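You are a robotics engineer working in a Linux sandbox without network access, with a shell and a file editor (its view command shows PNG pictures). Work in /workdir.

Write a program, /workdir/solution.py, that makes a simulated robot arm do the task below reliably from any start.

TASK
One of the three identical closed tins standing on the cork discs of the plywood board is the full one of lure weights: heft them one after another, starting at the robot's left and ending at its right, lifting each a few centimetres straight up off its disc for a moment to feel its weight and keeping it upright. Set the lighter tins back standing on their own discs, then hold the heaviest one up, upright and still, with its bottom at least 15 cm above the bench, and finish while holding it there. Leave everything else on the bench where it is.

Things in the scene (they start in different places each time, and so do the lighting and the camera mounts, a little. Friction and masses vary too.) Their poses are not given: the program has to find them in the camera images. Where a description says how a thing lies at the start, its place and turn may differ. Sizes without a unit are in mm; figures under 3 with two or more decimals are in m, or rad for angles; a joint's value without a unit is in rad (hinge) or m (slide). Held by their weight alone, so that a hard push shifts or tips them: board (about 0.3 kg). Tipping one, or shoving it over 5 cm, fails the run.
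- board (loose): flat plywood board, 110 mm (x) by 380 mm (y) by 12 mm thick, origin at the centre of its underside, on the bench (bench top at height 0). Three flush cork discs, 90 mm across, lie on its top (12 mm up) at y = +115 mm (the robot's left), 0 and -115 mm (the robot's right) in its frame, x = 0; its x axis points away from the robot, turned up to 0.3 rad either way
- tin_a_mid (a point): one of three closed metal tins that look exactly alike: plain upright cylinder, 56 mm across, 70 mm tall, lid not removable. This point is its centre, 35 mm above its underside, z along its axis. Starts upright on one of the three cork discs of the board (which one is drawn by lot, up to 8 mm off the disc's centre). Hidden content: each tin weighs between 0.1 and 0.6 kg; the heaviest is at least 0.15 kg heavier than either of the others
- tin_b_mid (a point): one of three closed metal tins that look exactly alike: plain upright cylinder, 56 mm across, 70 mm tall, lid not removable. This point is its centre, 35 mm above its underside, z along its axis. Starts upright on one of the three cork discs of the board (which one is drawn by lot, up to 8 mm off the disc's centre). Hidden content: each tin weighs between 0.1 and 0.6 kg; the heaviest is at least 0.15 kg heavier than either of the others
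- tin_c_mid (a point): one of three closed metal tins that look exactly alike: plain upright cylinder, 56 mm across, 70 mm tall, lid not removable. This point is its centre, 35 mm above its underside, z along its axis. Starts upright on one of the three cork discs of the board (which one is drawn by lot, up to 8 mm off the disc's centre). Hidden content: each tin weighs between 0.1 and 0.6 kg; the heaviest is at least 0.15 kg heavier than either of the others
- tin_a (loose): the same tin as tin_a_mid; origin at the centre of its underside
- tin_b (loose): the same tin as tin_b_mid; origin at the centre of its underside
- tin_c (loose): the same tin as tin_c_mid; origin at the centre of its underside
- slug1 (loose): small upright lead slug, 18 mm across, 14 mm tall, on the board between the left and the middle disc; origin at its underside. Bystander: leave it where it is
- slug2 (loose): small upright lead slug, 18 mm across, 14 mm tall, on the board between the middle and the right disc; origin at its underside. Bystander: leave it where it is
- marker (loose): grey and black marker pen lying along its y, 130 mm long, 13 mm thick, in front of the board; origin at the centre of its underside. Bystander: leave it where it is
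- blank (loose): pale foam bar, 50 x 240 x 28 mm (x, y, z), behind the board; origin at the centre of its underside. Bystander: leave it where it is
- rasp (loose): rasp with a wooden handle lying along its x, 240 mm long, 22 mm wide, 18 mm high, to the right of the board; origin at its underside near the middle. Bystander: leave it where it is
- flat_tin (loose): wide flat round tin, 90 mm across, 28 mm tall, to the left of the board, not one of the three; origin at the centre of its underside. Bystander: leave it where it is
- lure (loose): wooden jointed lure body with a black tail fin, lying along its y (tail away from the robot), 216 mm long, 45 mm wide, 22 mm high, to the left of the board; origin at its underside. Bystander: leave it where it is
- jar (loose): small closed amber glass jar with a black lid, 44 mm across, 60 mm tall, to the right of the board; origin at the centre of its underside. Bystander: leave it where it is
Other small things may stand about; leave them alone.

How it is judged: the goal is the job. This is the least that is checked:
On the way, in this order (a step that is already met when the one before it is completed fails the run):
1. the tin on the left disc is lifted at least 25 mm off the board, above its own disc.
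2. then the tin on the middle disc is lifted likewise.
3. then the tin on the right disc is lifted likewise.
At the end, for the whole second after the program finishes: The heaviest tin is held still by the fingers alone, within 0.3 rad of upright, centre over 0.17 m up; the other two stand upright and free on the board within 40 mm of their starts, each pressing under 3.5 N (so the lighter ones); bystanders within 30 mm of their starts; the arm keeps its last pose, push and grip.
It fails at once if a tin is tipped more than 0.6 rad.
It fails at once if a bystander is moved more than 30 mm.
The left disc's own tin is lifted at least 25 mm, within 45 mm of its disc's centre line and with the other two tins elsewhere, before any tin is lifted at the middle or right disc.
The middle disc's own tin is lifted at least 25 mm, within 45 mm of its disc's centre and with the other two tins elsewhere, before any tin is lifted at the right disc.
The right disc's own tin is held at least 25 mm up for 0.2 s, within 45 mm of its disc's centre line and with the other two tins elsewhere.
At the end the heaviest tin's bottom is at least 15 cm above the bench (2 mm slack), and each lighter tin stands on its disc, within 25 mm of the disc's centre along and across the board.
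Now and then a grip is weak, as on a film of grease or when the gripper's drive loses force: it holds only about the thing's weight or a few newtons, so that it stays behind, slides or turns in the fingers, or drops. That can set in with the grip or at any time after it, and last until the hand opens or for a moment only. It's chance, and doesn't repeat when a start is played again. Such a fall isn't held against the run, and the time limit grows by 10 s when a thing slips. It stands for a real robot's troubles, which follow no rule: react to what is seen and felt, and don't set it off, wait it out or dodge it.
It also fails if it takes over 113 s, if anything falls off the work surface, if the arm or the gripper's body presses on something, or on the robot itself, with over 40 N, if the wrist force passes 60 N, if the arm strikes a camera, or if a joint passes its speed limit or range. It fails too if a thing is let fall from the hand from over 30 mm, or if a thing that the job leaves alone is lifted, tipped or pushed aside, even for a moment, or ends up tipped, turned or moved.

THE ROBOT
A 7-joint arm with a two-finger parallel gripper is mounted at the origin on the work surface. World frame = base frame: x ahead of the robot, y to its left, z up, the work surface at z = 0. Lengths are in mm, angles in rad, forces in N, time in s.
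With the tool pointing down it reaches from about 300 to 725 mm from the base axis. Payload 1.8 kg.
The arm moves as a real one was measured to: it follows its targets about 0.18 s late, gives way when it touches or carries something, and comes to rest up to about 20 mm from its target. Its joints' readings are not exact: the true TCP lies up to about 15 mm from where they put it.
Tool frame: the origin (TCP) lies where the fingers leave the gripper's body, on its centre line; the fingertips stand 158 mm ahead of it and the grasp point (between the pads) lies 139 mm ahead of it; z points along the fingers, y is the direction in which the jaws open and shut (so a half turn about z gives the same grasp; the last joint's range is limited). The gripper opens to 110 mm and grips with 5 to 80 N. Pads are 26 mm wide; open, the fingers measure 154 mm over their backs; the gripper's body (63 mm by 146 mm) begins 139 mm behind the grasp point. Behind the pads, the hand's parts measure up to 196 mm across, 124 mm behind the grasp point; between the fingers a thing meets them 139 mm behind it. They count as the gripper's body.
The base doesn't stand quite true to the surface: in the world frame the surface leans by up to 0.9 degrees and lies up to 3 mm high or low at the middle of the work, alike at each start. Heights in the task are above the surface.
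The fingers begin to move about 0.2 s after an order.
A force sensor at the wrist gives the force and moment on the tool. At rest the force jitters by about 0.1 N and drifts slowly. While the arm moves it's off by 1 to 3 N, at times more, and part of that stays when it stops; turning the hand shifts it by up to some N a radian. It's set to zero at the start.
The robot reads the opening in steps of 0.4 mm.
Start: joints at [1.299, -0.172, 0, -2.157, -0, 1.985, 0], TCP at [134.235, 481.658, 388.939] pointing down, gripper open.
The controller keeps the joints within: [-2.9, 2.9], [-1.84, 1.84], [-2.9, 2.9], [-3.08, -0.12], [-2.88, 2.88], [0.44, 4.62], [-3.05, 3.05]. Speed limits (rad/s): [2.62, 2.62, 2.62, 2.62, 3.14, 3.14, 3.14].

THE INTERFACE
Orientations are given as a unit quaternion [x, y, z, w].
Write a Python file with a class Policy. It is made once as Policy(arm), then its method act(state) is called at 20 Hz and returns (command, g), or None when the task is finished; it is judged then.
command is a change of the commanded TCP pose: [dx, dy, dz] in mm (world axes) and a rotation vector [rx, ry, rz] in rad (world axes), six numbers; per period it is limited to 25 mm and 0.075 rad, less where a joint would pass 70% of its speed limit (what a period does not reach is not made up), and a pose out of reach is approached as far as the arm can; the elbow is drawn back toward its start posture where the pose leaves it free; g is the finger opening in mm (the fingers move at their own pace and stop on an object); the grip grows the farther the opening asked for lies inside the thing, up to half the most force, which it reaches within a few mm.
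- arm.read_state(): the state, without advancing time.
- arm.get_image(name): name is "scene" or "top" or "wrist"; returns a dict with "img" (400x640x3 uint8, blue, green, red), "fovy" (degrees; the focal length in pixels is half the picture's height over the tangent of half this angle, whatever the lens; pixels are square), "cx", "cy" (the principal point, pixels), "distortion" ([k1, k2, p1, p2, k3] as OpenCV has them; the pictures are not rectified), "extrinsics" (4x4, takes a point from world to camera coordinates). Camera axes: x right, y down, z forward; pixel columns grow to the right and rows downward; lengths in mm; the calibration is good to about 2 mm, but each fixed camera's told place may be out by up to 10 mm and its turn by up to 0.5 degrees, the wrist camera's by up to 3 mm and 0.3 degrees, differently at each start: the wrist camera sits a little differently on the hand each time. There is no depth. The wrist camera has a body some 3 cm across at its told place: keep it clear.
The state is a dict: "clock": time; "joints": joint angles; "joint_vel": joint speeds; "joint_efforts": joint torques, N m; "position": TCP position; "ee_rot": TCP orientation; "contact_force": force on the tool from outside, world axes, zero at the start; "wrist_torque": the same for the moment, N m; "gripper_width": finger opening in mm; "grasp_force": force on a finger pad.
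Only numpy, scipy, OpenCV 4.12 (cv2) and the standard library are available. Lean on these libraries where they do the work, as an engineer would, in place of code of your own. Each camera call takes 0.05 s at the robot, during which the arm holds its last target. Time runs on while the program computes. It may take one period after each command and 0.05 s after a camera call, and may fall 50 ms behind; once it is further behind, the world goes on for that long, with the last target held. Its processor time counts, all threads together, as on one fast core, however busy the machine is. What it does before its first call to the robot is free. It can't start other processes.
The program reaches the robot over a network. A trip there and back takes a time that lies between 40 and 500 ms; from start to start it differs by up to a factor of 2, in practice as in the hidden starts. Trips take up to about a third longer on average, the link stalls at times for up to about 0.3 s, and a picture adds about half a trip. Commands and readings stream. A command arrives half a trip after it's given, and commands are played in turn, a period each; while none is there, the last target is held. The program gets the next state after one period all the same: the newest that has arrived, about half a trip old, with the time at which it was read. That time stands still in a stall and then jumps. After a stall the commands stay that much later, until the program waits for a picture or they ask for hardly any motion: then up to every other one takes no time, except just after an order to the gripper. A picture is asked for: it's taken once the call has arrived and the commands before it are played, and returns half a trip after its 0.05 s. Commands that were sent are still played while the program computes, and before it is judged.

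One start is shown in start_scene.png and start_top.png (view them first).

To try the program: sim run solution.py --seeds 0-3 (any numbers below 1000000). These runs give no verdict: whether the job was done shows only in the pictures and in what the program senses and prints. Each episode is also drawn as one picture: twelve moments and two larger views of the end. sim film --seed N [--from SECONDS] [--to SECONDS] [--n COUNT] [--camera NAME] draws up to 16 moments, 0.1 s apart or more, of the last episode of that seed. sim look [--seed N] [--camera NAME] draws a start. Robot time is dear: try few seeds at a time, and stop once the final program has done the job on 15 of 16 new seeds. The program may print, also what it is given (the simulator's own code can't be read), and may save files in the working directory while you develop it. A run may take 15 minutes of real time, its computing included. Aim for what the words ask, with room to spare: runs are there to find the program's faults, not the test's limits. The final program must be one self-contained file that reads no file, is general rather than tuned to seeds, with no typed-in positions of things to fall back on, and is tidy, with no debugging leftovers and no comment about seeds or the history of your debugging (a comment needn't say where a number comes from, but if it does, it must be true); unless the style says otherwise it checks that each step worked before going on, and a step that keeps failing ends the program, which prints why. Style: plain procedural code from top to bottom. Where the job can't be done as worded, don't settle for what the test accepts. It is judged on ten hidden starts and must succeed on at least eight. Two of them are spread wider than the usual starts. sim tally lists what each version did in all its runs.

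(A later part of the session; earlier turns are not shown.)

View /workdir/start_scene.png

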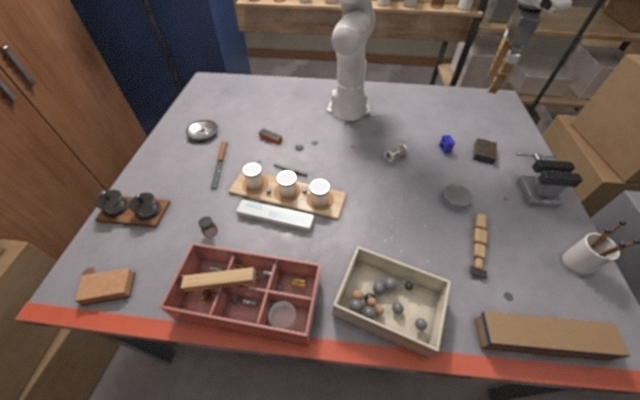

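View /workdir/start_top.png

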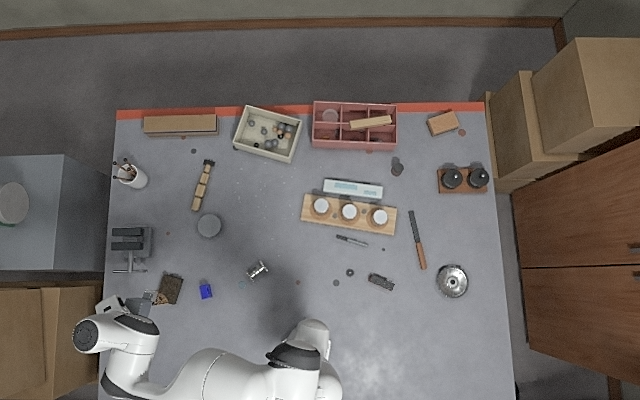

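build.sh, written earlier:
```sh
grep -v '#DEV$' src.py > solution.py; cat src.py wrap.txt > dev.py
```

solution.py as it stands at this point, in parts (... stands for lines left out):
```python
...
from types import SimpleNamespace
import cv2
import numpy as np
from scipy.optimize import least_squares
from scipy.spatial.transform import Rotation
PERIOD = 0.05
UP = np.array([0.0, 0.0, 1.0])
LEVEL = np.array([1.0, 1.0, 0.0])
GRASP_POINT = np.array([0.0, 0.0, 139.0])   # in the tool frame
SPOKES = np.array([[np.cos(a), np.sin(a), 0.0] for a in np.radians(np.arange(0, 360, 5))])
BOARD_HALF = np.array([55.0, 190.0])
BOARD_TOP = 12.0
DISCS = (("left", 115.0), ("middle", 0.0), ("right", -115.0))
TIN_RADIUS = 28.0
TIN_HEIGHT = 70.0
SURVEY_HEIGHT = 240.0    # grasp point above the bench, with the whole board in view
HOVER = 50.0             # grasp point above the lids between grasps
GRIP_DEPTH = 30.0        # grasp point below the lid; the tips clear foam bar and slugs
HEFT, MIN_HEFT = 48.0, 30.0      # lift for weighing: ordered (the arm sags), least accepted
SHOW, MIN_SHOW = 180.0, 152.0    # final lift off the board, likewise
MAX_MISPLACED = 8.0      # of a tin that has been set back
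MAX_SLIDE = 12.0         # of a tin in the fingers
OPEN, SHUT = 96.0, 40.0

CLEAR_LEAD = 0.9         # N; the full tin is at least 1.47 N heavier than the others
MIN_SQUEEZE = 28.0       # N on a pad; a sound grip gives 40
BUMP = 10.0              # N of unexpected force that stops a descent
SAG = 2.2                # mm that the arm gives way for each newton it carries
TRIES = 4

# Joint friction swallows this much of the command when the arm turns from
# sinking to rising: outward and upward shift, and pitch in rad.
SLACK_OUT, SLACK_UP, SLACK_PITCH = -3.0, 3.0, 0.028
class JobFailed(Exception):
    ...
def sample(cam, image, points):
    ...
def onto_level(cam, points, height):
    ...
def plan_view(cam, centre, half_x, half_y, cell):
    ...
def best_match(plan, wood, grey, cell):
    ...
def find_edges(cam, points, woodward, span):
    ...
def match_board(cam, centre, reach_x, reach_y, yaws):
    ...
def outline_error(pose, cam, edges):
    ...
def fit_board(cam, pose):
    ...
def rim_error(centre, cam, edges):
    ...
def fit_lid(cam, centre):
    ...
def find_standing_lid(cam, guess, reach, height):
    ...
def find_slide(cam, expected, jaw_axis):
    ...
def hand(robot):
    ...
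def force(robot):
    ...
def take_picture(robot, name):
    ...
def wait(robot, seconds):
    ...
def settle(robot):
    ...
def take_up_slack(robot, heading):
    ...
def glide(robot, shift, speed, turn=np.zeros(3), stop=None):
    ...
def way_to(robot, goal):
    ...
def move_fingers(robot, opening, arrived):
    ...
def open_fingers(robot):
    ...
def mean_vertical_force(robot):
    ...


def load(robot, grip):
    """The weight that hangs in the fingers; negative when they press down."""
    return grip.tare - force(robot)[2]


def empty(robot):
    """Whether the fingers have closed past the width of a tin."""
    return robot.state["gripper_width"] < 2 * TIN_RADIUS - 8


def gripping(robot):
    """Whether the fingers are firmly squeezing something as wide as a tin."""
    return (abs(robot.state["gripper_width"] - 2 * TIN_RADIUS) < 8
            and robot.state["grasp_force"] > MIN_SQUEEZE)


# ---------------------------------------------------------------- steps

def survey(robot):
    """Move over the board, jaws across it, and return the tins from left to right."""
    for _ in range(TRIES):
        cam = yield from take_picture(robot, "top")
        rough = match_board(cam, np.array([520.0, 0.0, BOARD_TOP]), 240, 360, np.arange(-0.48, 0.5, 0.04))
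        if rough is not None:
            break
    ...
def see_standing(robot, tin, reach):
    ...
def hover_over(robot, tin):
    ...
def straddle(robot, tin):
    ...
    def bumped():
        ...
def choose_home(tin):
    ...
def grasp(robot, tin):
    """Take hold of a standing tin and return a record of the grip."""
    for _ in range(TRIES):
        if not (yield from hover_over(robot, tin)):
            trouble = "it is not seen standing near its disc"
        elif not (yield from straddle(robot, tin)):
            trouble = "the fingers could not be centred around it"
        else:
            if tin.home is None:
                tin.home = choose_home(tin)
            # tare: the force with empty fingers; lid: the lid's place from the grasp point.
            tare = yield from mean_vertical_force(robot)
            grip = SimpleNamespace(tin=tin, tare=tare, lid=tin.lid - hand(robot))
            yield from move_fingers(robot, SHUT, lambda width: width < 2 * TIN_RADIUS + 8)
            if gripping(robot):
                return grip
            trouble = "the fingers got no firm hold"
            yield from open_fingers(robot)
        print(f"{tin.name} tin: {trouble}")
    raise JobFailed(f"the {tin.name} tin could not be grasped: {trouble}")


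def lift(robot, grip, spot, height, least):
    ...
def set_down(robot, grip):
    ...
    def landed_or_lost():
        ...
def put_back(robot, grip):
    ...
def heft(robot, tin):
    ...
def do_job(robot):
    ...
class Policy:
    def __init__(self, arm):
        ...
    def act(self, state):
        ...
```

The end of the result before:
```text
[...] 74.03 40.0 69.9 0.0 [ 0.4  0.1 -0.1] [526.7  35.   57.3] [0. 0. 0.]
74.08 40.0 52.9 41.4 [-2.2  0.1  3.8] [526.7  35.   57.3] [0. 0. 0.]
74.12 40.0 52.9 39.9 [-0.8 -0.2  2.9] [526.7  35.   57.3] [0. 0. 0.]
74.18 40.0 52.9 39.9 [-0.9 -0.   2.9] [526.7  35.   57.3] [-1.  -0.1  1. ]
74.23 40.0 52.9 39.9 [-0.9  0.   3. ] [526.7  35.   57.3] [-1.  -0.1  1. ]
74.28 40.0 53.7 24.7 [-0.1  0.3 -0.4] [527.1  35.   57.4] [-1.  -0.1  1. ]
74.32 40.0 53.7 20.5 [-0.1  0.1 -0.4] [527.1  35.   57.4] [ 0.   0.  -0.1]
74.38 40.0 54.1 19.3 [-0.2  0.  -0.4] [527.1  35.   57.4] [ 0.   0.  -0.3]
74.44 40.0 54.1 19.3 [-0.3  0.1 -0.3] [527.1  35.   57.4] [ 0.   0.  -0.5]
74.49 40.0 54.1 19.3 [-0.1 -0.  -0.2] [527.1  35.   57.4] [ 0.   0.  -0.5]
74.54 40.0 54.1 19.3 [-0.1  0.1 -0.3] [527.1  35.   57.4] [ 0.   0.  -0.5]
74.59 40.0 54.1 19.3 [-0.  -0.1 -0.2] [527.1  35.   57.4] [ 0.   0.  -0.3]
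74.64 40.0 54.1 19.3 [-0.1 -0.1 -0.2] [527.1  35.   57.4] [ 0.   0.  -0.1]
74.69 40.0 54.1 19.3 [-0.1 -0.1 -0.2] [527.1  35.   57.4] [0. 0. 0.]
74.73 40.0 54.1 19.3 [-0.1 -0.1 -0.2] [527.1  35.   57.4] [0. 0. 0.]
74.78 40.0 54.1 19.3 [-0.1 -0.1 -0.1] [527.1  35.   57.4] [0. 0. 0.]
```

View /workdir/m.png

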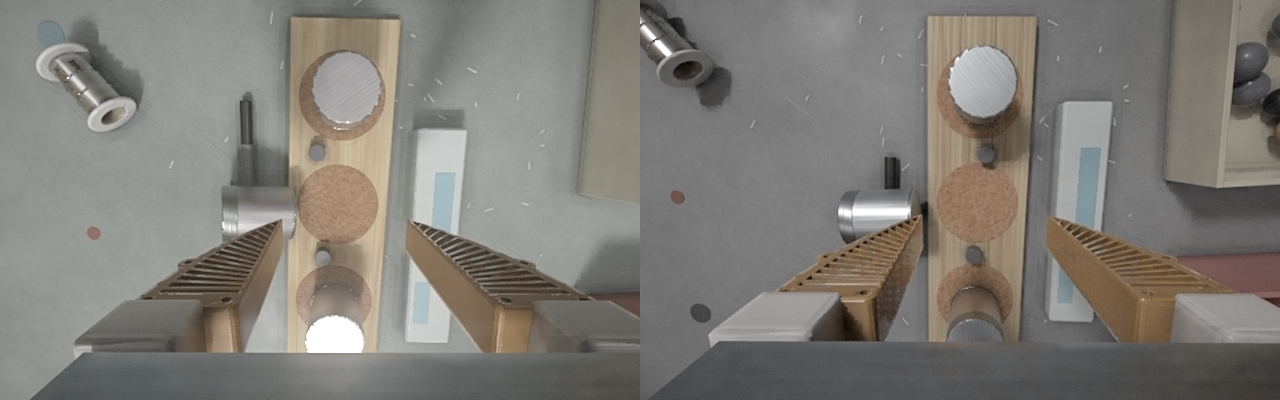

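```bash
cd /workdir; python3 - <<'E'
s=open('src.py').read()
def rep(a,b):
    global s
    assert s.count(a)==1,a
    s=s.replace(a,b)
def between(a,b,new):
    global s
    i=s.index(a); j=s.index(b,i); s=s[:i]+new+s[j:]
rep("MIN_SQUEEZE = 28.0       # N on a pad; a sound grip gives 40","MIN_SQUEEZE = 12.0       # N on a pad while the tin still stands on the board\nFIRM_SQUEEZE = 28.0      # N on a pad once it hangs; a sound grip gives 40")
between("def empty(","\n\n# ---------------------------------------------------------------- steps",'''def empty(robot):
    """Whether the fingers have closed past the width of a tin and hold nothing."""
    return robot.state["gripper_width"] < 2 * TIN_RADIUS - 8 and robot.state["grasp_force"] < 2


def gripping(robot, grip):
    """Whether the fingers are squeezing something as wide as a tin, and hard enough."""
    hanging = (hand(robot) + grip.lid - grip.tin.lid)[2] > 15
    return (abs(robot.state["gripper_width"] - 2 * TIN_RADIUS) < 8
            and robot.state["grasp_force"] > (FIRM_SQUEEZE if hanging else MIN_SQUEEZE))
''')
s=s.replace("gripping(robot)","gripping(robot, grip)")
open('src.py','w').write(s)
E
sh build.sh; cat solution.py
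```

```text
"""Heft three tins from left to right, then hold the heaviest one up.

The job is written top to bottom in do_job(). Every step that takes time is a
generator that yields one arm command per control period. Lengths are in mm.
Places are given in the frame of the arm's own readings: board and tins are
located with the wrist camera, so the error of those readings cancels.
"""
from types import SimpleNamespace

import cv2
import numpy as np
from scipy.optimize import least_squares
from scipy.spatial.transform import Rotation

PERIOD = 0.05
UP = np.array([0.0, 0.0, 1.0])
LEVEL = np.array([1.0, 1.0, 0.0])
GRASP_POINT = np.array([0.0, 0.0, 139.0])   # in the tool frame
SPOKES = np.array([[np.cos(a), np.sin(a), 0.0] for a in np.radians(np.arange(0, 360, 5))])

BOARD_HALF = np.array([55.0, 190.0])
BOARD_TOP = 12.0
DISCS = (("left", 115.0), ("middle", 0.0), ("right", -115.0))
TIN_RADIUS = 28.0
TIN_HEIGHT = 70.0

SURVEY_HEIGHT = 240.0    # grasp point above the bench, with the whole board in view
HOVER = 50.0             # grasp point above the lids between grasps
GRIP_DEPTH = 30.0        # grasp point below the lid; the tips clear foam bar and slugs
HEFT, MIN_HEFT = 48.0, 30.0      # lift for weighing: ordered (the arm sags), least accepted
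SHOW, MIN_SHOW = 180.0, 152.0    # final lift off the board, likewise
MAX_MISPLACED = 8.0      # of a tin that has been set back
MAX_SLIDE = 12.0         # of a tin in the fingers
OPEN, SHUT = 96.0, 40.0

CLEAR_LEAD = 0.9         # N; the full tin is at least 1.47 N heavier than the others
MIN_SQUEEZE = 12.0       # N on a pad while the tin still stands on the board
FIRM_SQUEEZE = 28.0      # N on a pad once it hangs; a sound grip gives 40
BUMP = 10.0              # N of unexpected force that stops a descent
SAG = 2.2                # mm that the arm gives way for each newton it carries
TRIES = 4

# Joint friction swallows this much of the command when the arm turns from
# sinking to rising: outward and upward shift, and pitch in rad.
SLACK_OUT, SLACK_UP, SLACK_PITCH = -3.0, 3.0, 0.028


class JobFailed(Exception):
    """A step kept failing; the message says why."""


# ---------------------------------------------------------------- vision

def sample(cam, image, points):
    """Values of an image at a 2-D grid of world points."""
    pose = np.asarray(cam["extrinsics"], float)
    f = image.shape[0] / 2 / np.tan(np.radians(cam["fovy"]) / 2)
    matrix = np.array([[f, 0, cam["cx"]], [0, f, cam["cy"]], [0, 0, 1]])
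    pixels, _ = cv2.projectPoints(points.reshape(-1, 3), cv2.Rodrigues(pose[:3, :3])[0], pose[:3, 3],
                                  matrix, np.asarray(cam["distortion"], float))
    pixels = pixels.reshape(points.shape[:2] + (2,)).astype(np.float32)
    return cv2.remap(image, pixels, None, cv2.INTER_LINEAR, borderMode=cv2.BORDER_REPLICATE)


def onto_level(cam, points, height):
    """Slide points along their lines of sight onto a level plane."""
    eye = np.linalg.inv(cam["extrinsics"])[:3, 3]
    return eye + (points - eye) * (height - eye[2]) / (points[..., 2:] - eye[2])


def plan_view(cam, centre, half_x, half_y, cell):
    """Map of a level patch: 1 where it has the colour of wood or cork, 0 where grey."""
    blue, _, red = cv2.split(cam["img"].astype(np.float32))
    warmth = (red - blue) / (red + blue + 20)
    bench = np.percentile(warmth[::4, ::4], 35)
    wood = np.clip((warmth - bench - 0.04) / 0.12, 0, 1).astype(np.float32)
    x, y = np.mgrid[-half_x:half_x + 1, -half_y:half_y + 1] * cell
    return sample(cam, wood, centre + np.dstack([x, y, 0 * x]))


def best_match(plan, wood, grey, cell):
    """Best place for a pattern of wood and grey: its score and offset from the map's centre."""
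    template = (wood / wood.sum() - grey / grey.sum()).astype(np.float32)
    scores = cv2.matchTemplate(plan, template, cv2.TM_CCORR)
    _, score, _, (col, row) = cv2.minMaxLoc(scores)
    return score, cell * np.array([row - scores.shape[0] // 2, col - scores.shape[1] // 2, 0])


def find_edges(cam, points, woodward, span):
    """From each point, search along woodward for the step from grey to wood colour."""
    steps = np.arange(-span, span + 0.1, 0.25)
    warmth = cam["img"][..., 2].astype(np.float32) - cam["img"][..., 0]
    strips = sample(cam, warmth, points[:, None] + woodward[:, None] * steps[:, None])
    slope = cv2.GaussianBlur(np.gradient(strips, axis=1), (0, 0), sigmaX=3, sigmaY=0.7)
    edge, strength = slope.argmax(axis=1), slope.max(axis=1)
    seen = (strength > 0.3 * np.percentile(strength, 75)) & (edge > 0) & (edge < len(steps) - 1)
    return points[seen] + woodward[seen] * steps[edge[seen], None]


def match_board(cam, centre, reach_x, reach_y, yaws):
    """Rough pose (x, y, z, yaw) of the board, a wooden strip on grey, or None."""
    cell, half_x, half_y = 4.0, 42, 56
    plan = plan_view(cam, centre, half_x + int(reach_x / cell), half_y + int(reach_y / cell), cell)
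    x, y = np.mgrid[-half_x:half_x + 1, -half_y:half_y + 1] * cell
    matches = []
    for yaw in yaws:
        outside = np.maximum(abs(x * np.cos(yaw) + y * np.sin(yaw)) - BOARD_HALF[0],
                             abs(y * np.cos(yaw) - x * np.sin(yaw)) - BOARD_HALF[1])
        matches.append(best_match(plan, outside < 0, (outside >= 0) & (outside < 16), cell) + (yaw,))
    score, shift, yaw = max(matches, key=lambda match: match[0])
    return np.r_[centre + shift, yaw] if score > 0.25 else None


def outline_error(pose, cam, edges):
    """How far each edge point lies outside the outline of the board at pose."""
    local = Rotation.from_euler("z", -pose[3]).apply(onto_level(cam, edges, pose[2]) - pose[:3])
    return (abs(local[:, :2]) - BOARD_HALF).max(axis=1)


def fit_board(cam, pose):
    """Refine the board's pose on its outline, or None. The height follows from its size."""
    points, inward = [], []
    for normal, tangent in (([1, 0], [0, 1]), ([-1, 0], [0, 1]), ([0, 1], [1, 0]), ([0, -1], [1, 0])):
        for share in np.linspace(-0.85, 0.85, 30):
            points.append(np.r_[(normal + share * np.array(tangent)) * BOARD_HALF, 0])
            inward.append(-np.r_[normal, 0])
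    for span in (14, 5):
        turn = Rotation.from_euler("z", pose[3])
        edges = find_edges(cam, pose[:3] + turn.apply(points), turn.apply(inward), span)
        if len(edges) < 40:
            return None
        fit = least_squares(outline_error, pose, args=(cam, edges), loss="cauchy", x_scale=[1, 1, 1, 0.01])
        pose = fit.x
    return pose if np.sum(abs(fit.fun) < 1.5) > 0.55 * len(points) else None


def rim_error(centre, cam, edges):
    """How far each edge point lies outside the rim of a level lid at centre."""
    return np.linalg.norm(onto_level(cam, edges, centre[2]) - centre, axis=1) - TIN_RADIUS


def fit_lid(cam, centre):
    """Refine a lid's centre on its rim; the height follows from its size.

    Returns the share of the rim that fits, and the centre.
    """
    for span in (9, 5, 3):
        edges = find_edges(cam, centre + TIN_RADIUS * SPOKES, SPOKES, span)
        if len(edges) < 20:
            return 0.0, centre
        fit = least_squares(rim_error, centre, args=(cam, edges), loss="cauchy", f_scale=0.5, max_nfev=15)
        centre = fit.x
    return np.sum(abs(fit.fun) < 1) / len(SPOKES), centre


def find_standing_lid(cam, guess, reach, height):
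    """Centre of a lid (a grey disc on wood) within reach of guess at about height, or None."""
    radius = np.hypot(*np.mgrid[-38:39, -38:39])
    ring = (radius > TIN_RADIUS + 2) & (radius < 38)
    plan = plan_view(cam, guess, 38 + reach, 38 + reach, 1.0)
    match = guess + best_match(plan, ring, radius < TIN_RADIUS - 2, 1.0)[1]
    # The match is pulled aside where the lid is seen against the bench: try around it too.
    best, lid = 0.4, None
    for start in (match, guess, *(match + 11 * SPOKES[::12])):
        share, centre = fit_lid(cam, start)
        if share > best and abs(centre[2] - height) < 15:
            best, lid = share, centre
        if best > 0.75:
            break
    if lid is None:
        return None
    # A partly seen rim gives a poor height, so the expected height bounds it.
    return onto_level(cam, lid, np.clip(lid[2], height - 5, height + 5))


def find_slide(cam, expected, jaw_axis):
    """How far below expected the lid between the shut fingers is.

    A lifted lid is seen against all sorts of things, so any contrast at its rim counts.
    """
    slides, sideways = np.mgrid[-9:52:1.5, -6:6.1:1.0].reshape(2, -1)
    centres = expected - slides[:, None] * UP + sideways[:, None] * jaw_axis
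    image = cam["img"].astype(np.float32)
    inner, outer = (sample(cam, image, centres[:, None] + radius * SPOKES)
                    for radius in (TIN_RADIUS - 1.5, TIN_RADIUS + 0.7))
    scores = np.minimum(np.linalg.norm(outer - inner, axis=2) / 60, 1).mean(axis=1)
    return slides[scores.argmax()]


# ---------------------------------------------------------------- arm

def hand(robot):
    """The grasp point as the arm reads it."""
    return robot.state["position"] + Rotation.from_quat(robot.state["ee_rot"]).apply(GRASP_POINT)


def force(robot):
    return np.asarray(robot.state["contact_force"], float)


def take_picture(robot, name):
    """Fetch a picture, and from the time it takes learn how long a network trip is."""
    asked = robot.state["clock"]
    cam = robot.arm.get_image(name)
    yield np.zeros(6)
    robot.trips.append((robot.state["clock"] - asked - 2 * PERIOD) / 1.5)
    return cam


def wait(robot, seconds):
    """Hold the target until the readings have advanced by so many seconds."""
    end = robot.state["clock"] + seconds
    while robot.state["clock"] < end:
        yield np.zeros(6)


def settle(robot):
    """Wait until the commands sent have been played and the hand is at rest."""
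    yield from wait(robot, np.clip(np.median(robot.trips), 0.05, 0.6) + 0.2)
    for _ in range(10):
        before = hand(robot)
        yield from wait(robot, 0.14)
        if np.linalg.norm(hand(robot) - before) < 0.4:
            return


def take_up_slack(robot, heading):
    """Before rising (+1) or sinking (-1), make up for what joint friction will swallow."""
    outward = hand(robot) * LEVEL / np.linalg.norm(hand(robot)[:2])
    slack = np.r_[SLACK_OUT * outward + SLACK_UP * UP, SLACK_PITCH * np.cross(UP, outward)]
    share, robot.heading = (heading - robot.heading) / 2, heading
    for _ in range(3):
        yield share * slack / 3


def glide(robot, shift, speed, turn=np.zeros(3), stop=None):
    """Shift the target smoothly at about a mean speed. False if stop() cut the move short."""
    if abs(shift[2]) > 8 and np.sign(shift[2]) != robot.heading:
        yield from take_up_slack(robot, np.sign(shift[2]))
    seconds = 0.3 + max(np.linalg.norm(shift) / speed, np.linalg.norm(turn) / 0.5)
    for share in np.diff(-np.cos(np.linspace(0, np.pi, int(seconds / PERIOD) + 1)) / 2):
        if stop and stop():
            return False
        robot.target = robot.target + share * shift
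        yield share * np.r_[shift, turn]
    return True


def way_to(robot, goal):
    """The shift of the target that brings the unloaded hand to goal."""
    return goal + robot.give - robot.target


def move_fingers(robot, opening, arrived):
    """Order an opening. True once arrived(width) holds and the fingers have stopped."""
    robot.opening = opening
    for _ in range(20):
        before = robot.state["gripper_width"]
        yield from wait(robot, 0.09)
        width = robot.state["gripper_width"]
        if arrived(width) and abs(width - before) < 0.5:
            return True
    return False


def open_fingers(robot):
    for _ in range(TRIES):
        if (yield from move_fingers(robot, OPEN, lambda width: width > OPEN - 4)):
            return
    raise JobFailed("the fingers do not open")


def mean_vertical_force(robot):
    readings = []
    for _ in range(7):
        yield from wait(robot, 0.03)
        readings.append(force(robot)[2])
    return np.mean(readings)


def load(robot, grip):
    """The weight that hangs in the fingers; negative when they press down."""
    return grip.tare - force(robot)[2]


def empty(robot):
    """Whether the fingers have closed past the width of a tin and hold nothing."""
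    return robot.state["gripper_width"] < 2 * TIN_RADIUS - 8 and robot.state["grasp_force"] < 2


def gripping(robot, grip):
    """Whether the fingers are squeezing something as wide as a tin, and hard enough."""
    hanging = (hand(robot) + grip.lid - grip.tin.lid)[2] > 15
    return (abs(robot.state["gripper_width"] - 2 * TIN_RADIUS) < 8
            and robot.state["grasp_force"] > (FIRM_SQUEEZE if hanging else MIN_SQUEEZE))


# ---------------------------------------------------------------- steps

def survey(robot):
    """Move over the board, jaws across it, and return the tins from left to right."""
    for _ in range(TRIES):
        cam = yield from take_picture(robot, "top")
        rough = match_board(cam, np.array([520.0, 0.0, BOARD_TOP]), 240, 360, np.arange(-0.48, 0.5, 0.04))
        if rough is not None:
            break
    else:
        raise JobFailed("the top camera does not show the board")

    pointing_down = Rotation.from_euler("xz", [np.pi, rough[3] + np.pi / 2])
    turn = (pointing_down * Rotation.from_quat(robot.state["ee_rot"]).inv()).as_rotvec()
    viewpoint = rough[:3] * LEVEL + pointing_down.apply([-15.0, 0.0, -SURVEY_HEIGHT])
    robot.target = hand(robot)
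    yield from glide(robot, way_to(robot, viewpoint), 230, turn)
    yield from settle(robot)

    for _ in range(TRIES):
        cam = yield from take_picture(robot, "wrist")
        pose = match_board(cam, rough[:3], 60, 60, rough[3] + np.arange(-0.08, 0.09, 0.02))
        if pose is not None:
            pose = fit_board(cam, pose)
        if pose is not None:
            break
    else:
        raise JobFailed("the wrist camera does not show the board")

    tins = []
    for name, offset in DISCS:
        centred = pose[:3] + Rotation.from_euler("z", pose[3]).apply([0.0, offset, TIN_HEIGHT])
        lid = find_standing_lid(cam, centred, 45, centred[2])
        tins.append(SimpleNamespace(
            name=name, weights=[],
            centred=centred,                        # the lid of a tin on the disc's centre
            surveyed=lid,                           # the lid in the same picture, or None
            lid=centred if lid is None else lid,    # the lid where the tin last stood
            home=None))                             # the lid where the tin is to be set back
    return tins


def see_standing(robot, tin, reach):
    """Update where a tin stands from a wrist picture. False if two pictures don't show it."""
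    for _ in range(2):
        cam = yield from take_picture(robot, "wrist")
        lid = find_standing_lid(cam, tin.lid, reach, tin.centred[2])
        if lid is not None:
            tin.lid = lid
            return True
    return False


def hover_over(robot, tin):
    """Go up and across to just above a tin. True if it is seen standing there."""
    rise = way_to(robot, tin.lid + HOVER * UP)[2]
    if rise > 0:
        yield from glide(robot, rise * UP, 130)
    yield from glide(robot, way_to(robot, tin.lid + HOVER * UP), 150)
    yield from settle(robot)
    if hand(robot)[2] < tin.lid[2] + HOVER - 20:
        raise JobFailed("the hand does not rise clear of the tins")
    return (yield from see_standing(robot, tin, 45))


def straddle(robot, tin):
    """Lower the open fingers around a tin. True once it is seen centred between them."""
    free = force(robot)

    def bumped():
        return np.linalg.norm(force(robot) - free) > BUMP

    if np.linalg.norm(way_to(robot, tin.lid)[:2]) > 10:
        yield from glide(robot, way_to(robot, tin.lid) * LEVEL, 80)
    way = way_to(robot, tin.lid - GRIP_DEPTH * UP)
    for attempt in range(5):
        yield from glide(robot, way, 80, stop=bumped)
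        yield from settle(robot)
        if bumped() or not (yield from see_standing(robot, tin, 20)):
            return False
        if attempt == 0:
            robot.give = robot.target - hand(robot)
        way = tin.lid - GRIP_DEPTH * UP - hand(robot)
        if abs(way).max() < 4:
            return True
    return False


def choose_home(tin):
    """Where to set a tin back: its disc's centre, or part way if it stood far from that."""
    way = (tin.centred - (tin.lid if tin.surveyed is None else tin.surveyed)) * LEVEL
    distance = np.linalg.norm(way)
    return tin.lid + way * min(1.0, 0.5 + 9 / max(distance, 1))


def grasp(robot, tin):
    """Take hold of a standing tin and return a record of the grip."""
    for _ in range(TRIES):
        if not (yield from hover_over(robot, tin)):
            trouble = "it is not seen standing near its disc"
        elif not (yield from straddle(robot, tin)):
            trouble = "the fingers could not be centred around it"
        else:
            if tin.home is None:
                tin.home = choose_home(tin)
            # tare: the force with empty fingers; lid: the lid's place from the grasp point.
            tare = yield from mean_vertical_force(robot)
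            grip = SimpleNamespace(tin=tin, tare=tare, lid=tin.lid - hand(robot))
            yield from move_fingers(robot, SHUT, lambda width: width < 2 * TIN_RADIUS + 8)
            if gripping(robot, grip):
                return grip
            trouble = "the fingers got no firm hold"
            yield from open_fingers(robot)
        print(f"{tin.name} tin: {trouble}")
    raise JobFailed(f"the {tin.name} tin could not be grasped: {trouble}")


def lift(robot, grip, spot, height, least):
    """Raise the held tin over spot. Returns its weight, or None if the grip is failing."""
    way = way_to(robot, spot + height * UP - grip.lid)
    for _ in range(TRIES):
        if not (yield from glide(robot, way, 75, stop=lambda: not gripping(robot, grip))):
            return None
        yield from settle(robot)
        weight = grip.tare - (yield from mean_vertical_force(robot))
        cam = yield from take_picture(robot, "wrist")
        jaw_axis = Rotation.from_quat(robot.state["ee_rot"]).apply([0.0, 1.0, 0.0])
        slide = find_slide(cam, hand(robot) + grip.lid, jaw_axis)
        if slide > MAX_SLIDE:
            grip.lid = grip.lid - slide * UP
            return None
        if not gripping(robot, grip) or abs(load(robot, grip) - weight) > 0.8:
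            return None
        raised = (hand(robot) + grip.lid - spot)[2] - max(slide, 0)
        if raised > least:
            return weight
        way = (least + 10 - raised) * UP
    return None


def set_down(robot, grip):
    """Lower the tin until the board carries it, and open the fingers."""
    def landed_or_lost():
        return load(robot, grip) < -4 or empty(robot)

    goal = grip.tin.home - grip.lid - 2 * UP
    way = way_to(robot, goal)
    if way[2] > -25:
        goal = goal - way * LEVEL    # too low to carry it sideways
    elif np.linalg.norm(way[:2]) > 8:
        yield from glide(robot, way * LEVEL, 70, stop=lambda: empty(robot))

    last_bit = (SAG * max(load(robot, grip), 0) + 6) * UP
    for _ in range(12):
        if way_to(robot, goal + last_bit)[2] < -1:
            yield from glide(robot, way_to(robot, goal + last_bit), 100, stop=landed_or_lost)
        arrived = yield from glide(robot, way_to(robot, goal), 25, stop=landed_or_lost)
        yield from settle(robot)
        if empty(robot):
            print(f"{grip.tin.name} tin: it slipped out of the fingers")
            break
        # The force alone can't tell a light tin in the air from one that stands.
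        if load(robot, grip) < (0.3 if arrived else -2):
            break
        if arrived:
            goal = goal - 4 * UP
    else:
        raise JobFailed(f"the {grip.tin.name} tin does not come to rest on the board")
    grip.tin.lid = np.r_[(hand(robot) + grip.lid)[:2], grip.tin.home[2]]
    yield from open_fingers(robot)


def put_back(robot, grip):
    """Stand the held tin on its disc and see that it is there."""
    tin = grip.tin
    for attempt in range(TRIES):
        if attempt:
            print(f"{tin.name} tin: not standing in its place, setting it again")
            grip = yield from heft(robot, tin)
        yield from set_down(robot, grip)
        if (yield from see_standing(robot, tin, 30)):
            if np.linalg.norm((tin.lid - tin.home)[:2]) < MAX_MISPLACED:
                return
    raise JobFailed(f"the {tin.name} tin could not be set back on its disc")


def heft(robot, tin):
    """Lift a tin a few centimetres and weigh it. Returns the grip, with the tin in the air."""
    for _ in range(TRIES):
        grip = yield from grasp(robot, tin)
        weight = yield from lift(robot, grip, tin.lid, HEFT, MIN_HEFT)
        if weight is not None:
            tin.weights.append(weight)
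            print(f"{tin.name} tin weighs {weight:.2f} N")
            return grip
        print(f"{tin.name} tin: the grip did not hold, taking it anew")
        yield from set_down(robot, grip)
    raise JobFailed(f"the {tin.name} tin could not be lifted")


def do_job(robot):
    tins = yield from survey(robot)

    grip = yield from heft(robot, tins[0])
    for tin in tins[1:]:
        yield from put_back(robot, grip)
        grip = yield from heft(robot, tin)

    for _ in range(2 * TRIES):
        _, second, first = sorted(tins, key=lambda tin: np.mean(tin.weights))
        wanted = first
        if np.mean(first.weights) - np.mean(second.weights) < CLEAR_LEAD:
            least_known = min(second, first, key=lambda tin: len(tin.weights))
            if len(least_known.weights) < 2:
                print(f"too close to call, weighing the {least_known.name} tin again")
                wanted = least_known
        if wanted is first and grip.tin is first:
            if (yield from lift(robot, grip, first.home, SHOW, MIN_SHOW)) is not None:
                print(f"holding up the {first.name} tin, the heaviest")
                return
            print(f"{first.name} tin: the grip did not hold, taking it anew")
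            yield from set_down(robot, grip)
        else:
            yield from put_back(robot, grip)
        grip = yield from heft(robot, wanted)
    raise JobFailed("the heaviest tin could not be held up")


class Policy:
    def __init__(self, arm):
        self.robot = SimpleNamespace(
            arm=arm, state=None, opening=OPEN,
            target=None,        # where the grasp point has been ordered to
            give=np.zeros(3),   # target minus actual place, at the end of the last descent
            heading=0,          # last vertical direction: +1 up, -1 down
            trips=[])           # measured network trip times
        self.steps = do_job(self.robot)

    def act(self, state):
        self.robot.state = state
        try:
            return next(self.steps), self.robot.opening
        except StopIteration:
            return None
        except JobFailed as reason:
            print(f"giving up: {reason}")
            return None
```

```bash
cd /workdir; python3 - <<'E'
s=open('src.py').read()
def rep(a,b):
    global s
    assert s.count(a)==1,a
    s=s.replace(a,b)
rep('''    return tin.lid + way * min(1.0, 0.5 + 9 / max(distance, 1))''','''    if distance > RECENTRE:
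        way = way * (distance + RECENTRE) / 2 / distance
    return tin.lid + way''')
rep('''MAX_MISPLACED =''','''RECENTRE = 18.0          # a tin's offset on its disc is undone this far, and half of the rest
MAX_MISPLACED =''')
open('src.py','w').write(s)
E
sh build.sh; sim run solution.py --seeds 100-107
```

```text
seed 100: ran (44.28 s, 0.07 s of it while the program computed)
  peaks (forces smoothed over 0.04 s; joint_speed as a share of its limit): {'wrist_N': 5.28, 'joint_speed': 0.22}
  printed:
    left tin weighs 2.64 N
    middle tin weighs 1.56 N
    right tin weighs 4.63 N
    holding up the right tin, the heaviest
seed 101: ran (64.58 s, 0.07 s of it while the program computed)
  peaks (forces smoothed over 0.04 s; joint_speed as a share of its limit): {'wrist_N': 5.7, 'joint_speed': 0.27}
  printed:
    left tin weighs 4.13 N
    middle tin weighs 2.87 N
    right tin weighs 1.45 N
    left tin weighs 4.42 N
    holding up the left tin, the heaviest
seed 102: ran (57.39 s, 0.07 s of it while the program computed)
  peaks (forces smoothed over 0.04 s; joint_speed as a share of its limit): {'wrist_N': 8.85, 'joint_speed': 0.24}
  printed:
    left tin weighs 5.47 N
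    middle tin weighs 1.54 N
    right tin weighs 2.52 N
    left tin weighs 5.35 N
    holding up the left tin, the heaviest
seed 103: ran (43.4 s, 0.08 s of it while the program computed)
  peaks (forces smoothed over 0.04 s; joint_speed as a share of its limit): {'wrist_N': 5.37, 'joint_speed': 0.29}
  printed:
    left tin weighs 1.40 N
    middle tin weighs 2.53 N
    right tin weighs 4.69 N
    holding up the right tin, the heaviest
seed 104: ran (66.34 s, 0.08 s of it while the program computed)
  peaks (forces smoothed over 0.04 s; joint_speed as a share of its limit): {'wrist_N': 6.55, 'joint_speed': 0.21}
  printed:
    left tin weighs 4.76 N
    middle tin: the grip did not hold, taking it anew
    middle tin weighs 1.54 N
    right tin weighs 2.54 N
    left tin weighs 4.31 N
    holding up the left tin, the heaviest
seed 105: ran (56.84 s)
  peaks (forces smoothed over 0.04 s; joint_speed as a share of its limit): {'wrist_N': 8.48, 'joint_speed': 0.25}
  printed:
    left tin weighs 2.91 N
    middle tin weighs 4.86 N
    right tin weighs 1.31 N
    middle tin weighs 4.96 N
    holding up the middle tin, the heaviest
seed 106: ran (64.96 s, 0.08 s of it while the program computed)
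  peaks (forces smoothed over 0.04 s; joint_speed as a share of its limit): {'wrist_N': 6.23, 'joint_speed': 0.26}
  printed:
    left tin weighs 4.78 N
    middle tin weighs 1.12 N
    right tin weighs 2.53 N
    left tin weighs 5.35 N
    holding up the left tin, the heaviest
seed 107: ran (50.2 s)
  peaks (forces smoothed over 0.04 s; joint_speed as a share of its limit): {'wrist_N': 5.79, 'joint_speed': 0.28}
  printed:
    left tin: the grip did not hold, taking it anew
    left tin weighs 1.59 N
    middle tin weighs 2.48 N
    right tin weighs 5.18 N
    holding up the right tin, the heaviest
seed 100 drawn, picture: /workdir/pics/film_27_100.png
seed 101 drawn, picture: /workdir/pics/film_27_101.png
seed 102 drawn, picture: /workdir/pics/film_27_102.png
seed 103 drawn, picture: /workdir/pics/film_27_103.png
seed 104 drawn, picture: /workdir/pics/film_27_104.png
seed 105 drawn, picture: /workdir/pics/film_27_105.png
seed 106 drawn, picture: /workdir/pics/film_27_106.png
seed 107 drawn, picture: /workdir/pics/film_27_107.png
8 run
```

```bash
cd /workdir; sim run solution.py --seeds 108-115; python3 - <<'E'
import cv2,glob,numpy as np
T=[]
for s in range(100,116):
    im=cv2.imread(sorted(glob.glob(f'pics/film_*_{s}.png'))[-1])
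    t=np.hstack([cv2.resize(im[690:1060,200:460],(211,300)),cv2.resize(im[480:660,930:1170],(400,300),interpolation=cv2.INTER_CUBIC)])
    cv2.putText(t,str(s),(5,20),0,.7,(0,255,255),2); T.append(t)
for k in (0,1): cv2.imwrite(f'e{k}.png',np.vstack([np.hstack(T[8*k+i:8*k+i+2]) for i in range(0,8,2)]))
E
```

View /workdir/e0.png

View /workdir/e1.png

```text
seed 108: ran (45.4 s)
  peaks (forces smoothed over 0.04 s; joint_speed as a share of its limit): {'wrist_N': 6.53, 'joint_speed': 0.24}
  printed:
    left tin weighs 1.13 N
    middle tin weighs 2.58 N
    right tin weighs 4.49 N
    holding up the right tin, the heaviest
seed 109: ran (43.81 s)
  peaks (forces smoothed over 0.04 s; joint_speed as a share of its limit): {'wrist_N': 5.86, 'joint_speed': 0.25}
  printed:
    left tin weighs 1.82 N
    middle tin weighs 2.58 N
    right tin weighs 4.70 N
    holding up the right tin, the heaviest
seed 110: ran (65.97 s, 0.07 s of it while the program computed)
  peaks (forces smoothed over 0.04 s; joint_speed as a share of its limit): {'wrist_N': 9.05, 'joint_speed': 0.26}
  printed:
    left tin weighs 5.12 N
    middle tin: the grip did not hold, taking it anew
    middle tin weighs 1.40 N
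    right tin weighs 3.16 N
    left tin weighs 4.71 N
    holding up the left tin, the heaviest
seed 111: ran (60.86 s, 0.07 s of it while the program computed)
  peaks (forces smoothed over 0.04 s; joint_speed as a share of its limit): {'wrist_N': 6.85, 'joint_speed': 0.28}
  printed:
    left tin weighs 5.25 N
    middle tin weighs 2.46 N
    right tin weighs 1.53 N
    left tin weighs 5.41 N
    holding up the left tin, the heaviest
seed 112: ran (61.48 s)
  peaks (forces smoothed over 0.04 s; joint_speed as a share of its limit): {'wrist_N': 6.92, 'joint_speed': 0.21}
  printed:
    left tin weighs 4.66 N
    middle tin weighs 1.53 N
    right tin weighs 2.66 N
    left tin weighs 4.27 N
    holding up the left tin, the heaviest
seed 113: ran (61.09 s)
  peaks (forces smoothed over 0.04 s; joint_speed as a share of its limit): {'wrist_N': 6.43, 'joint_speed': 0.28}
  printed:
    left tin weighs 2.45 N
    middle tin weighs 5.13 N
    right tin weighs 1.66 N
    middle tin weighs 5.18 N
    holding up the middle tin, the heaviest
seed 114: ran (47.83 s, 0.07 s of it while the program computed)
  peaks (forces smoothed over 0.04 s; joint_speed as a share of its limit): {'wrist_N': 6.01, 'joint_speed': 0.28}
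  printed:
    left tin weighs 2.96 N
    middle tin weighs 1.63 N
    right tin weighs 4.31 N
    holding up the right tin, the heaviest
seed 115: ran (60.22 s)
  peaks (forces smoothed over 0.04 s; joint_speed as a share of its limit): {'wrist_N': 8.17, 'joint_speed': 0.29}
  printed:
    left tin weighs 5.27 N
    middle tin weighs 2.47 N
    right tin weighs 1.25 N
    left tin weighs 5.43 N
    holding up the left tin, the heaviest
seed 108 drawn, picture: /workdir/pics/film_35_108.png
seed 109 drawn, picture: /workdir/pics/film_35_109.png
seed 110 drawn, picture: /workdir/pics/film_35_110.png
seed 111 drawn, picture: /workdir/pics/film_35_111.png
seed 112 drawn, picture: /workdir/pics/film_35_112.png
seed 113 drawn, picture: /workdir/pics/film_35_113.png
seed 114 drawn, picture: /workdir/pics/film_35_114.png
seed 115 drawn, picture: /workdir/pics/film_35_115.png
8 run
```

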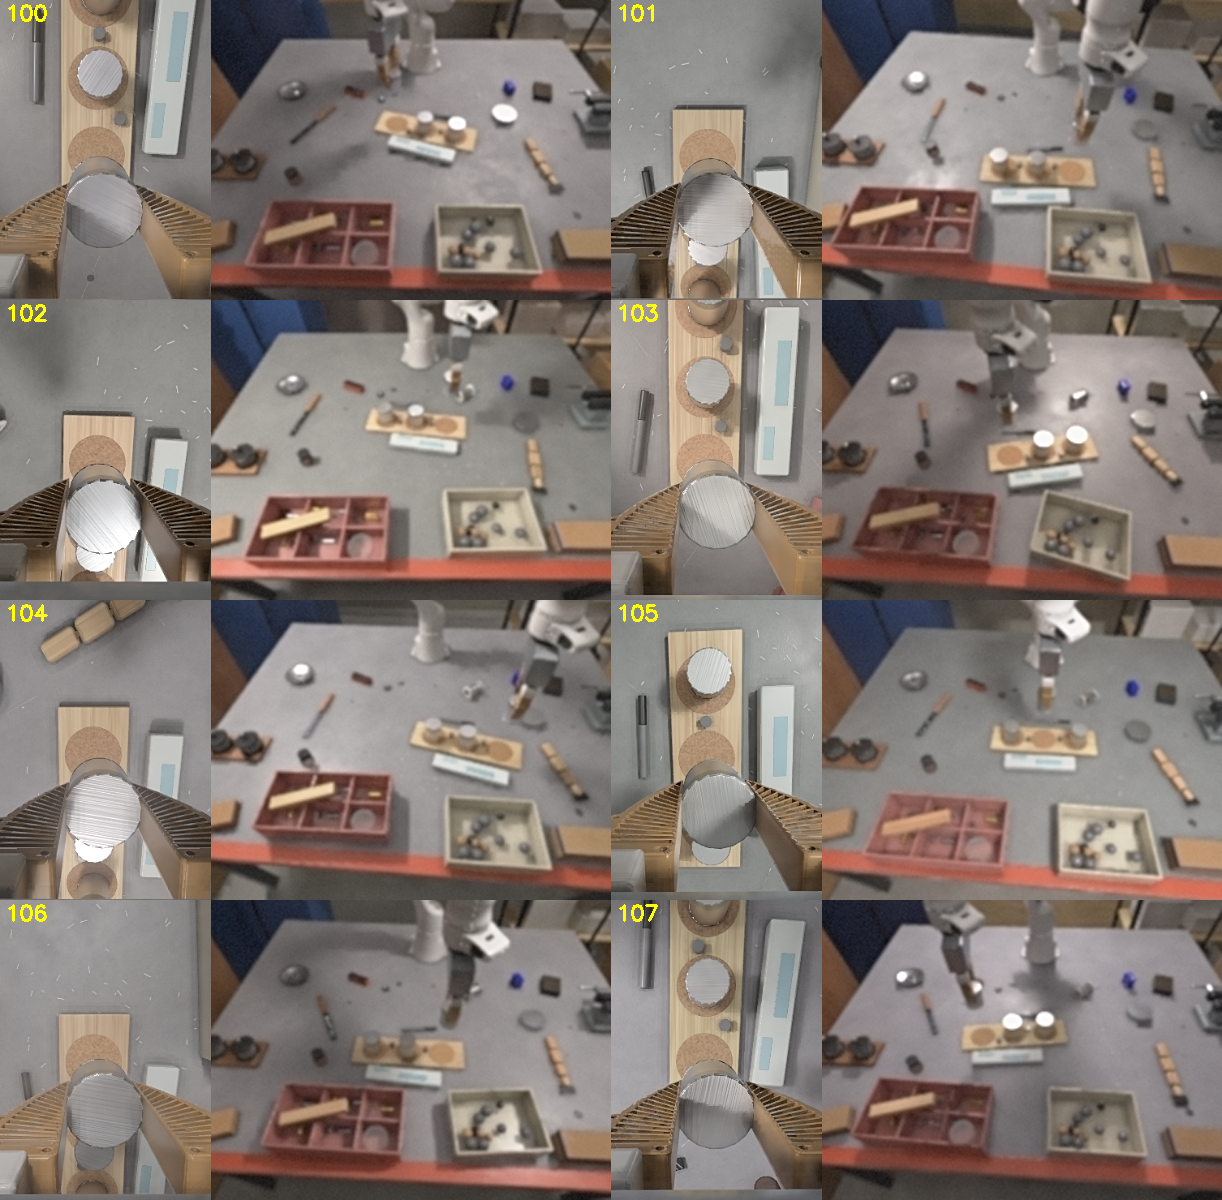

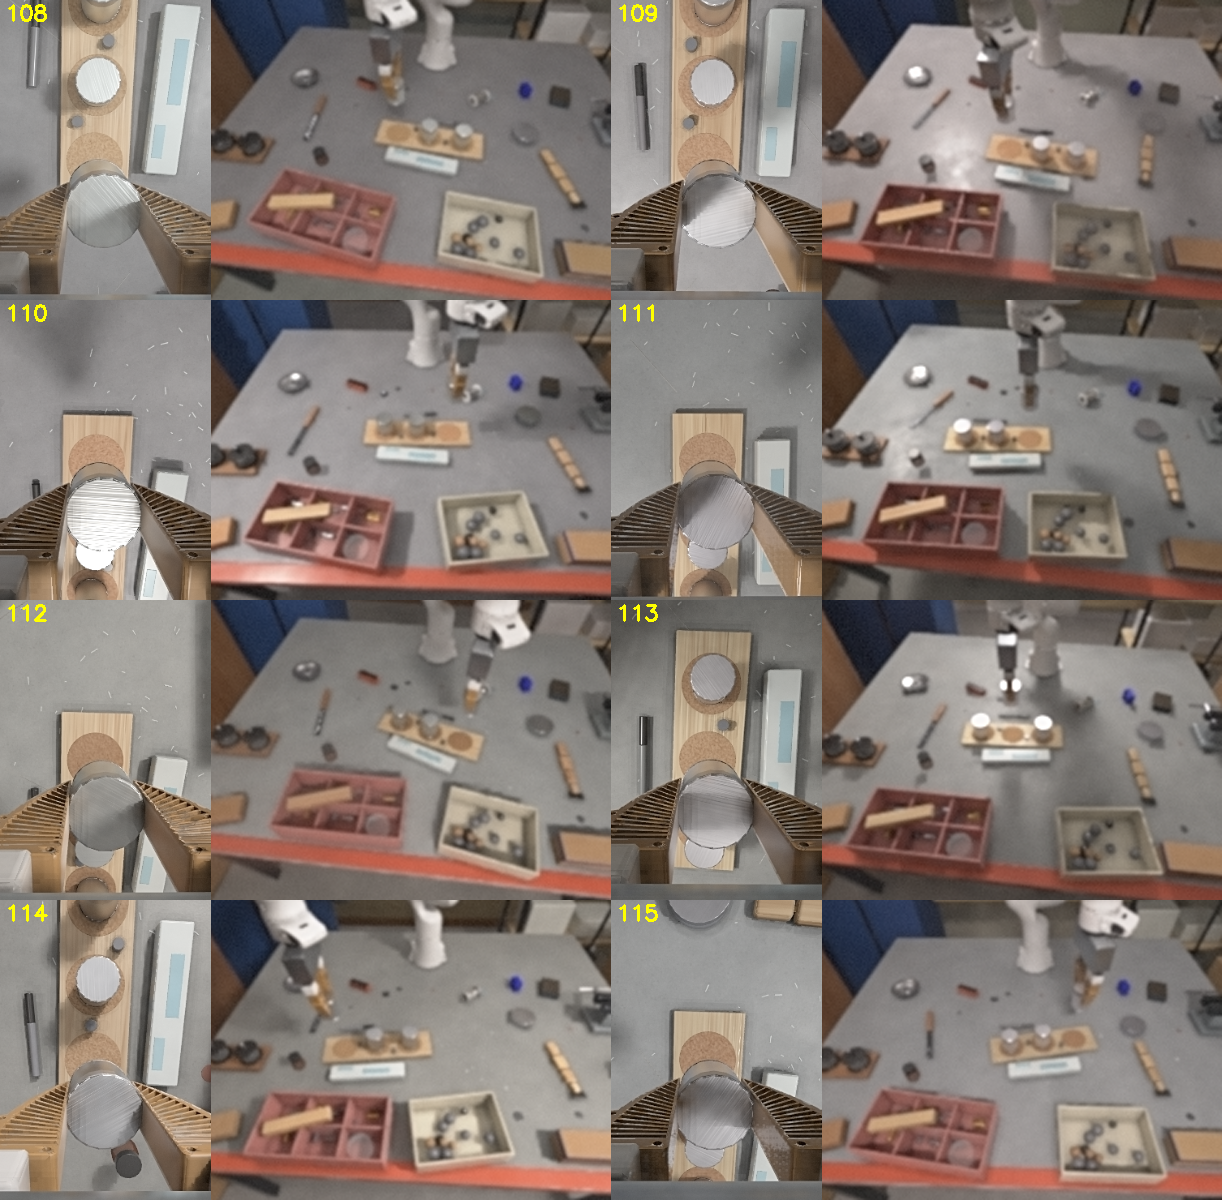

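```bash
cd /workdir; a=$(sim film --seed 104 --from 23 --to 30.5 --n 16 --camera wrist|cut -d' ' -f2); b=$(sim film --seed 107 --from 9 --to 16.5 --n 16 --camera wrist|cut -d' ' -f2); c=$(sim film --seed 110 --from 23 --to 30.5 --n 16 --camera wrist|cut -d' ' -f2); python3 -c "
import cv2,sys,numpy as np
R=[]
for f in sys.argv[1:]:
    im=cv2.imread(f); h,w=im.shape[0]//4,im.shape[1]//4
    T=[im[i*h:(i+1)*h,j*w+int(w*.33):j*w+int(w*.75)] for i in range(4) for j in range(4)]
    R+=[np.hstack(T[:8]),np.hstack(T[8:])]
cv2.imwrite('m.png',cv2.resize(np.vstack(R),None,fx=1.3,fy=1.3))" $a $b $c; sim tally; grep -nE "DEV|seed" solution.py
```

View /workdir/m.png

```text
version 1, probe.py: 1 runs, on seeds 1; peak wrist force 0 N, highest fall 0 mm, largest shift of a thing to be left alone 0 mm
version 2, probe2.py: 2 runs, on seeds 1-2; peak wrist force 1 N, highest fall 0 mm, largest shift of a thing to be left alone 0 mm
version 3, dev.py: 2 runs, on seeds 3-4; peak wrist force 5 N, highest fall 0 mm, largest shift of a thing to be left alone 0 mm
version 4, dev.py: 2 runs, on seeds 3,5; peak wrist force 14 N, highest fall 0 mm, largest shift of a thing to be left alone 0 mm
version 5, dev.py: 4 runs, on seeds 6-9; peak wrist force 7 N, highest fall 0 mm, largest shift of a thing to be left alone 0 mm
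version 6, dev.py: 6 runs, on seeds 10-15; peak wrist force 9 N, highest fall 0 mm, largest shift of a thing to be left alone 0 mm
version 7, inj.py: 2 runs, on seeds 16-17; peak wrist force 19 N, highest fall 75 mm, largest shift of a thing to be left alone 7 mm
version 8, solution.py as it stands: 16 runs, on seeds 100-115; peak wrist force 9 N, highest fall 0 mm, largest shift of a thing to be left alone 0 mm
```

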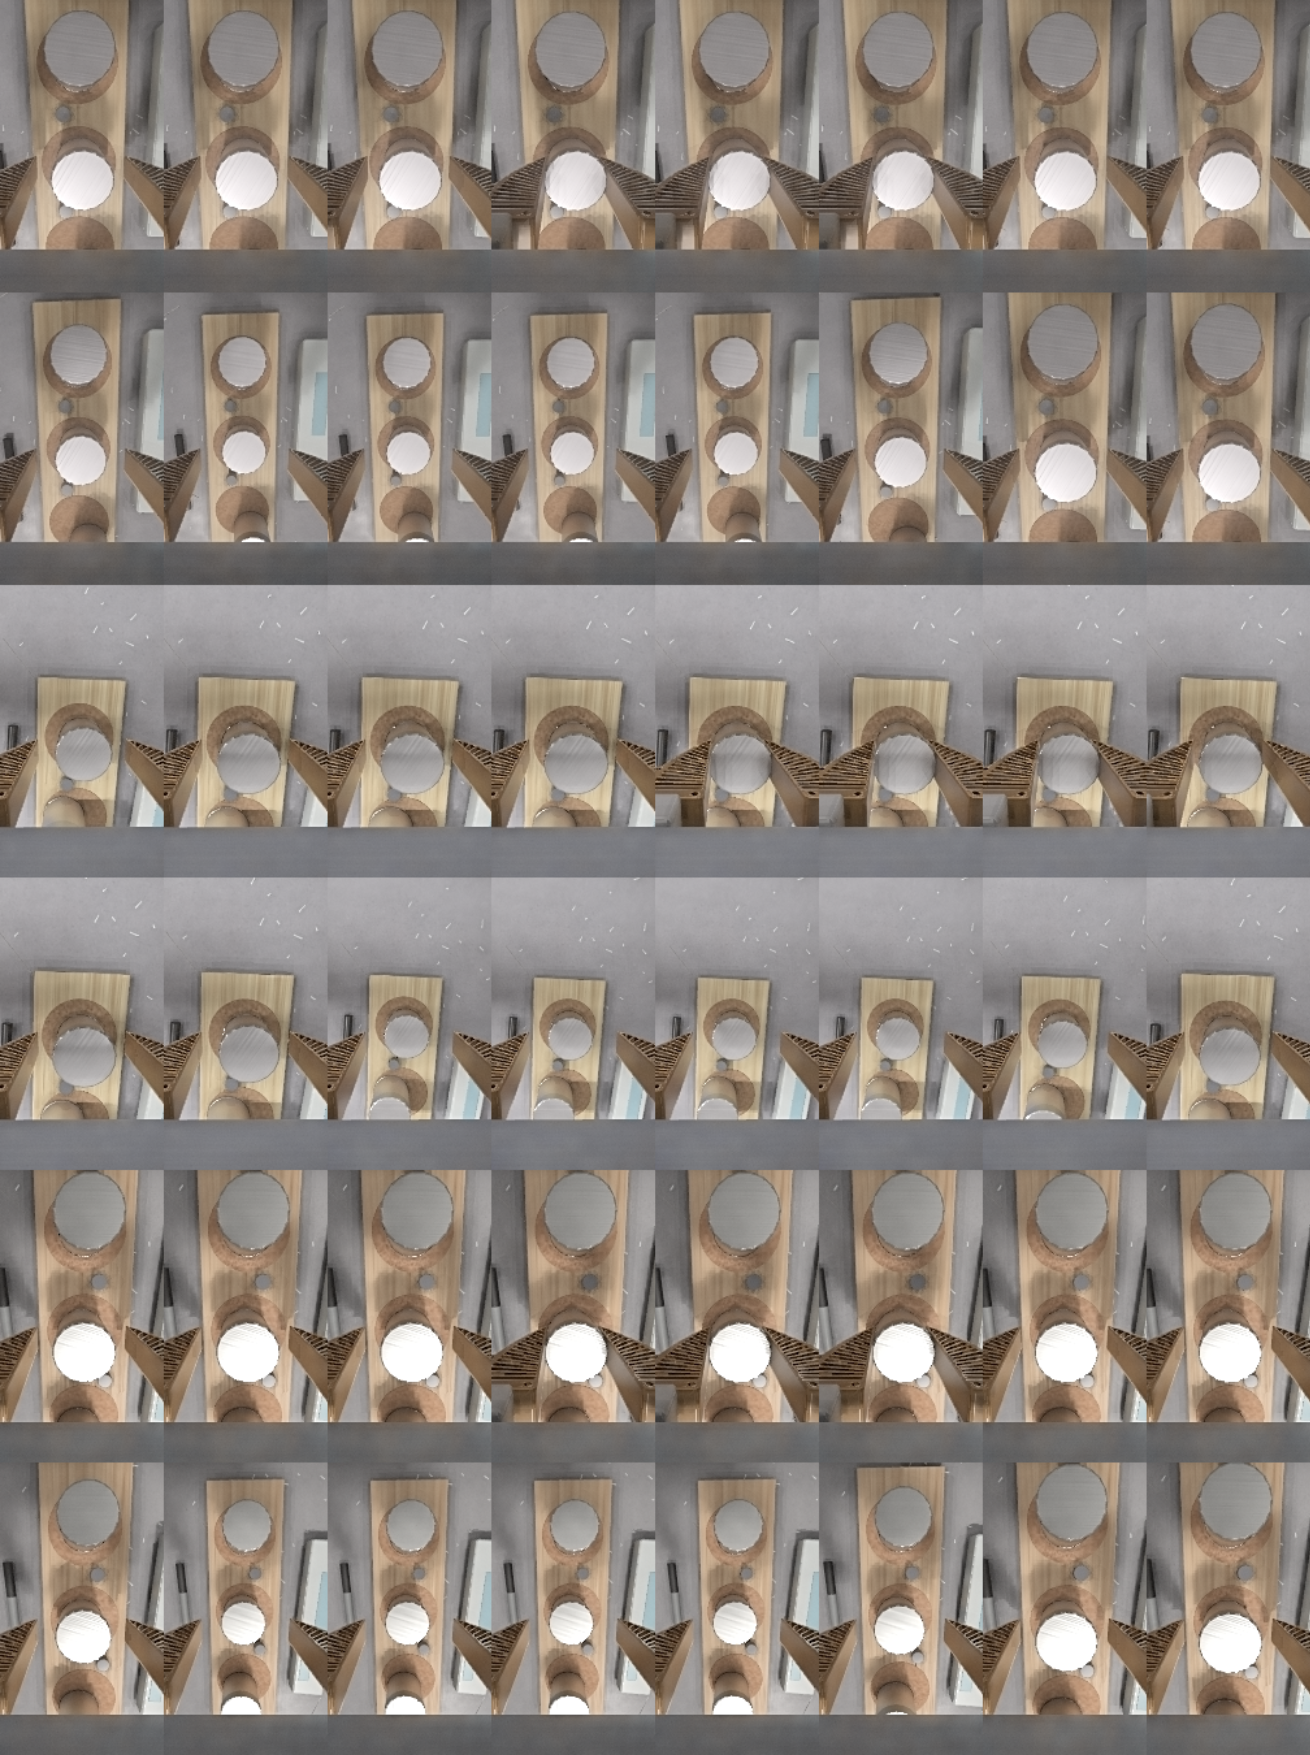

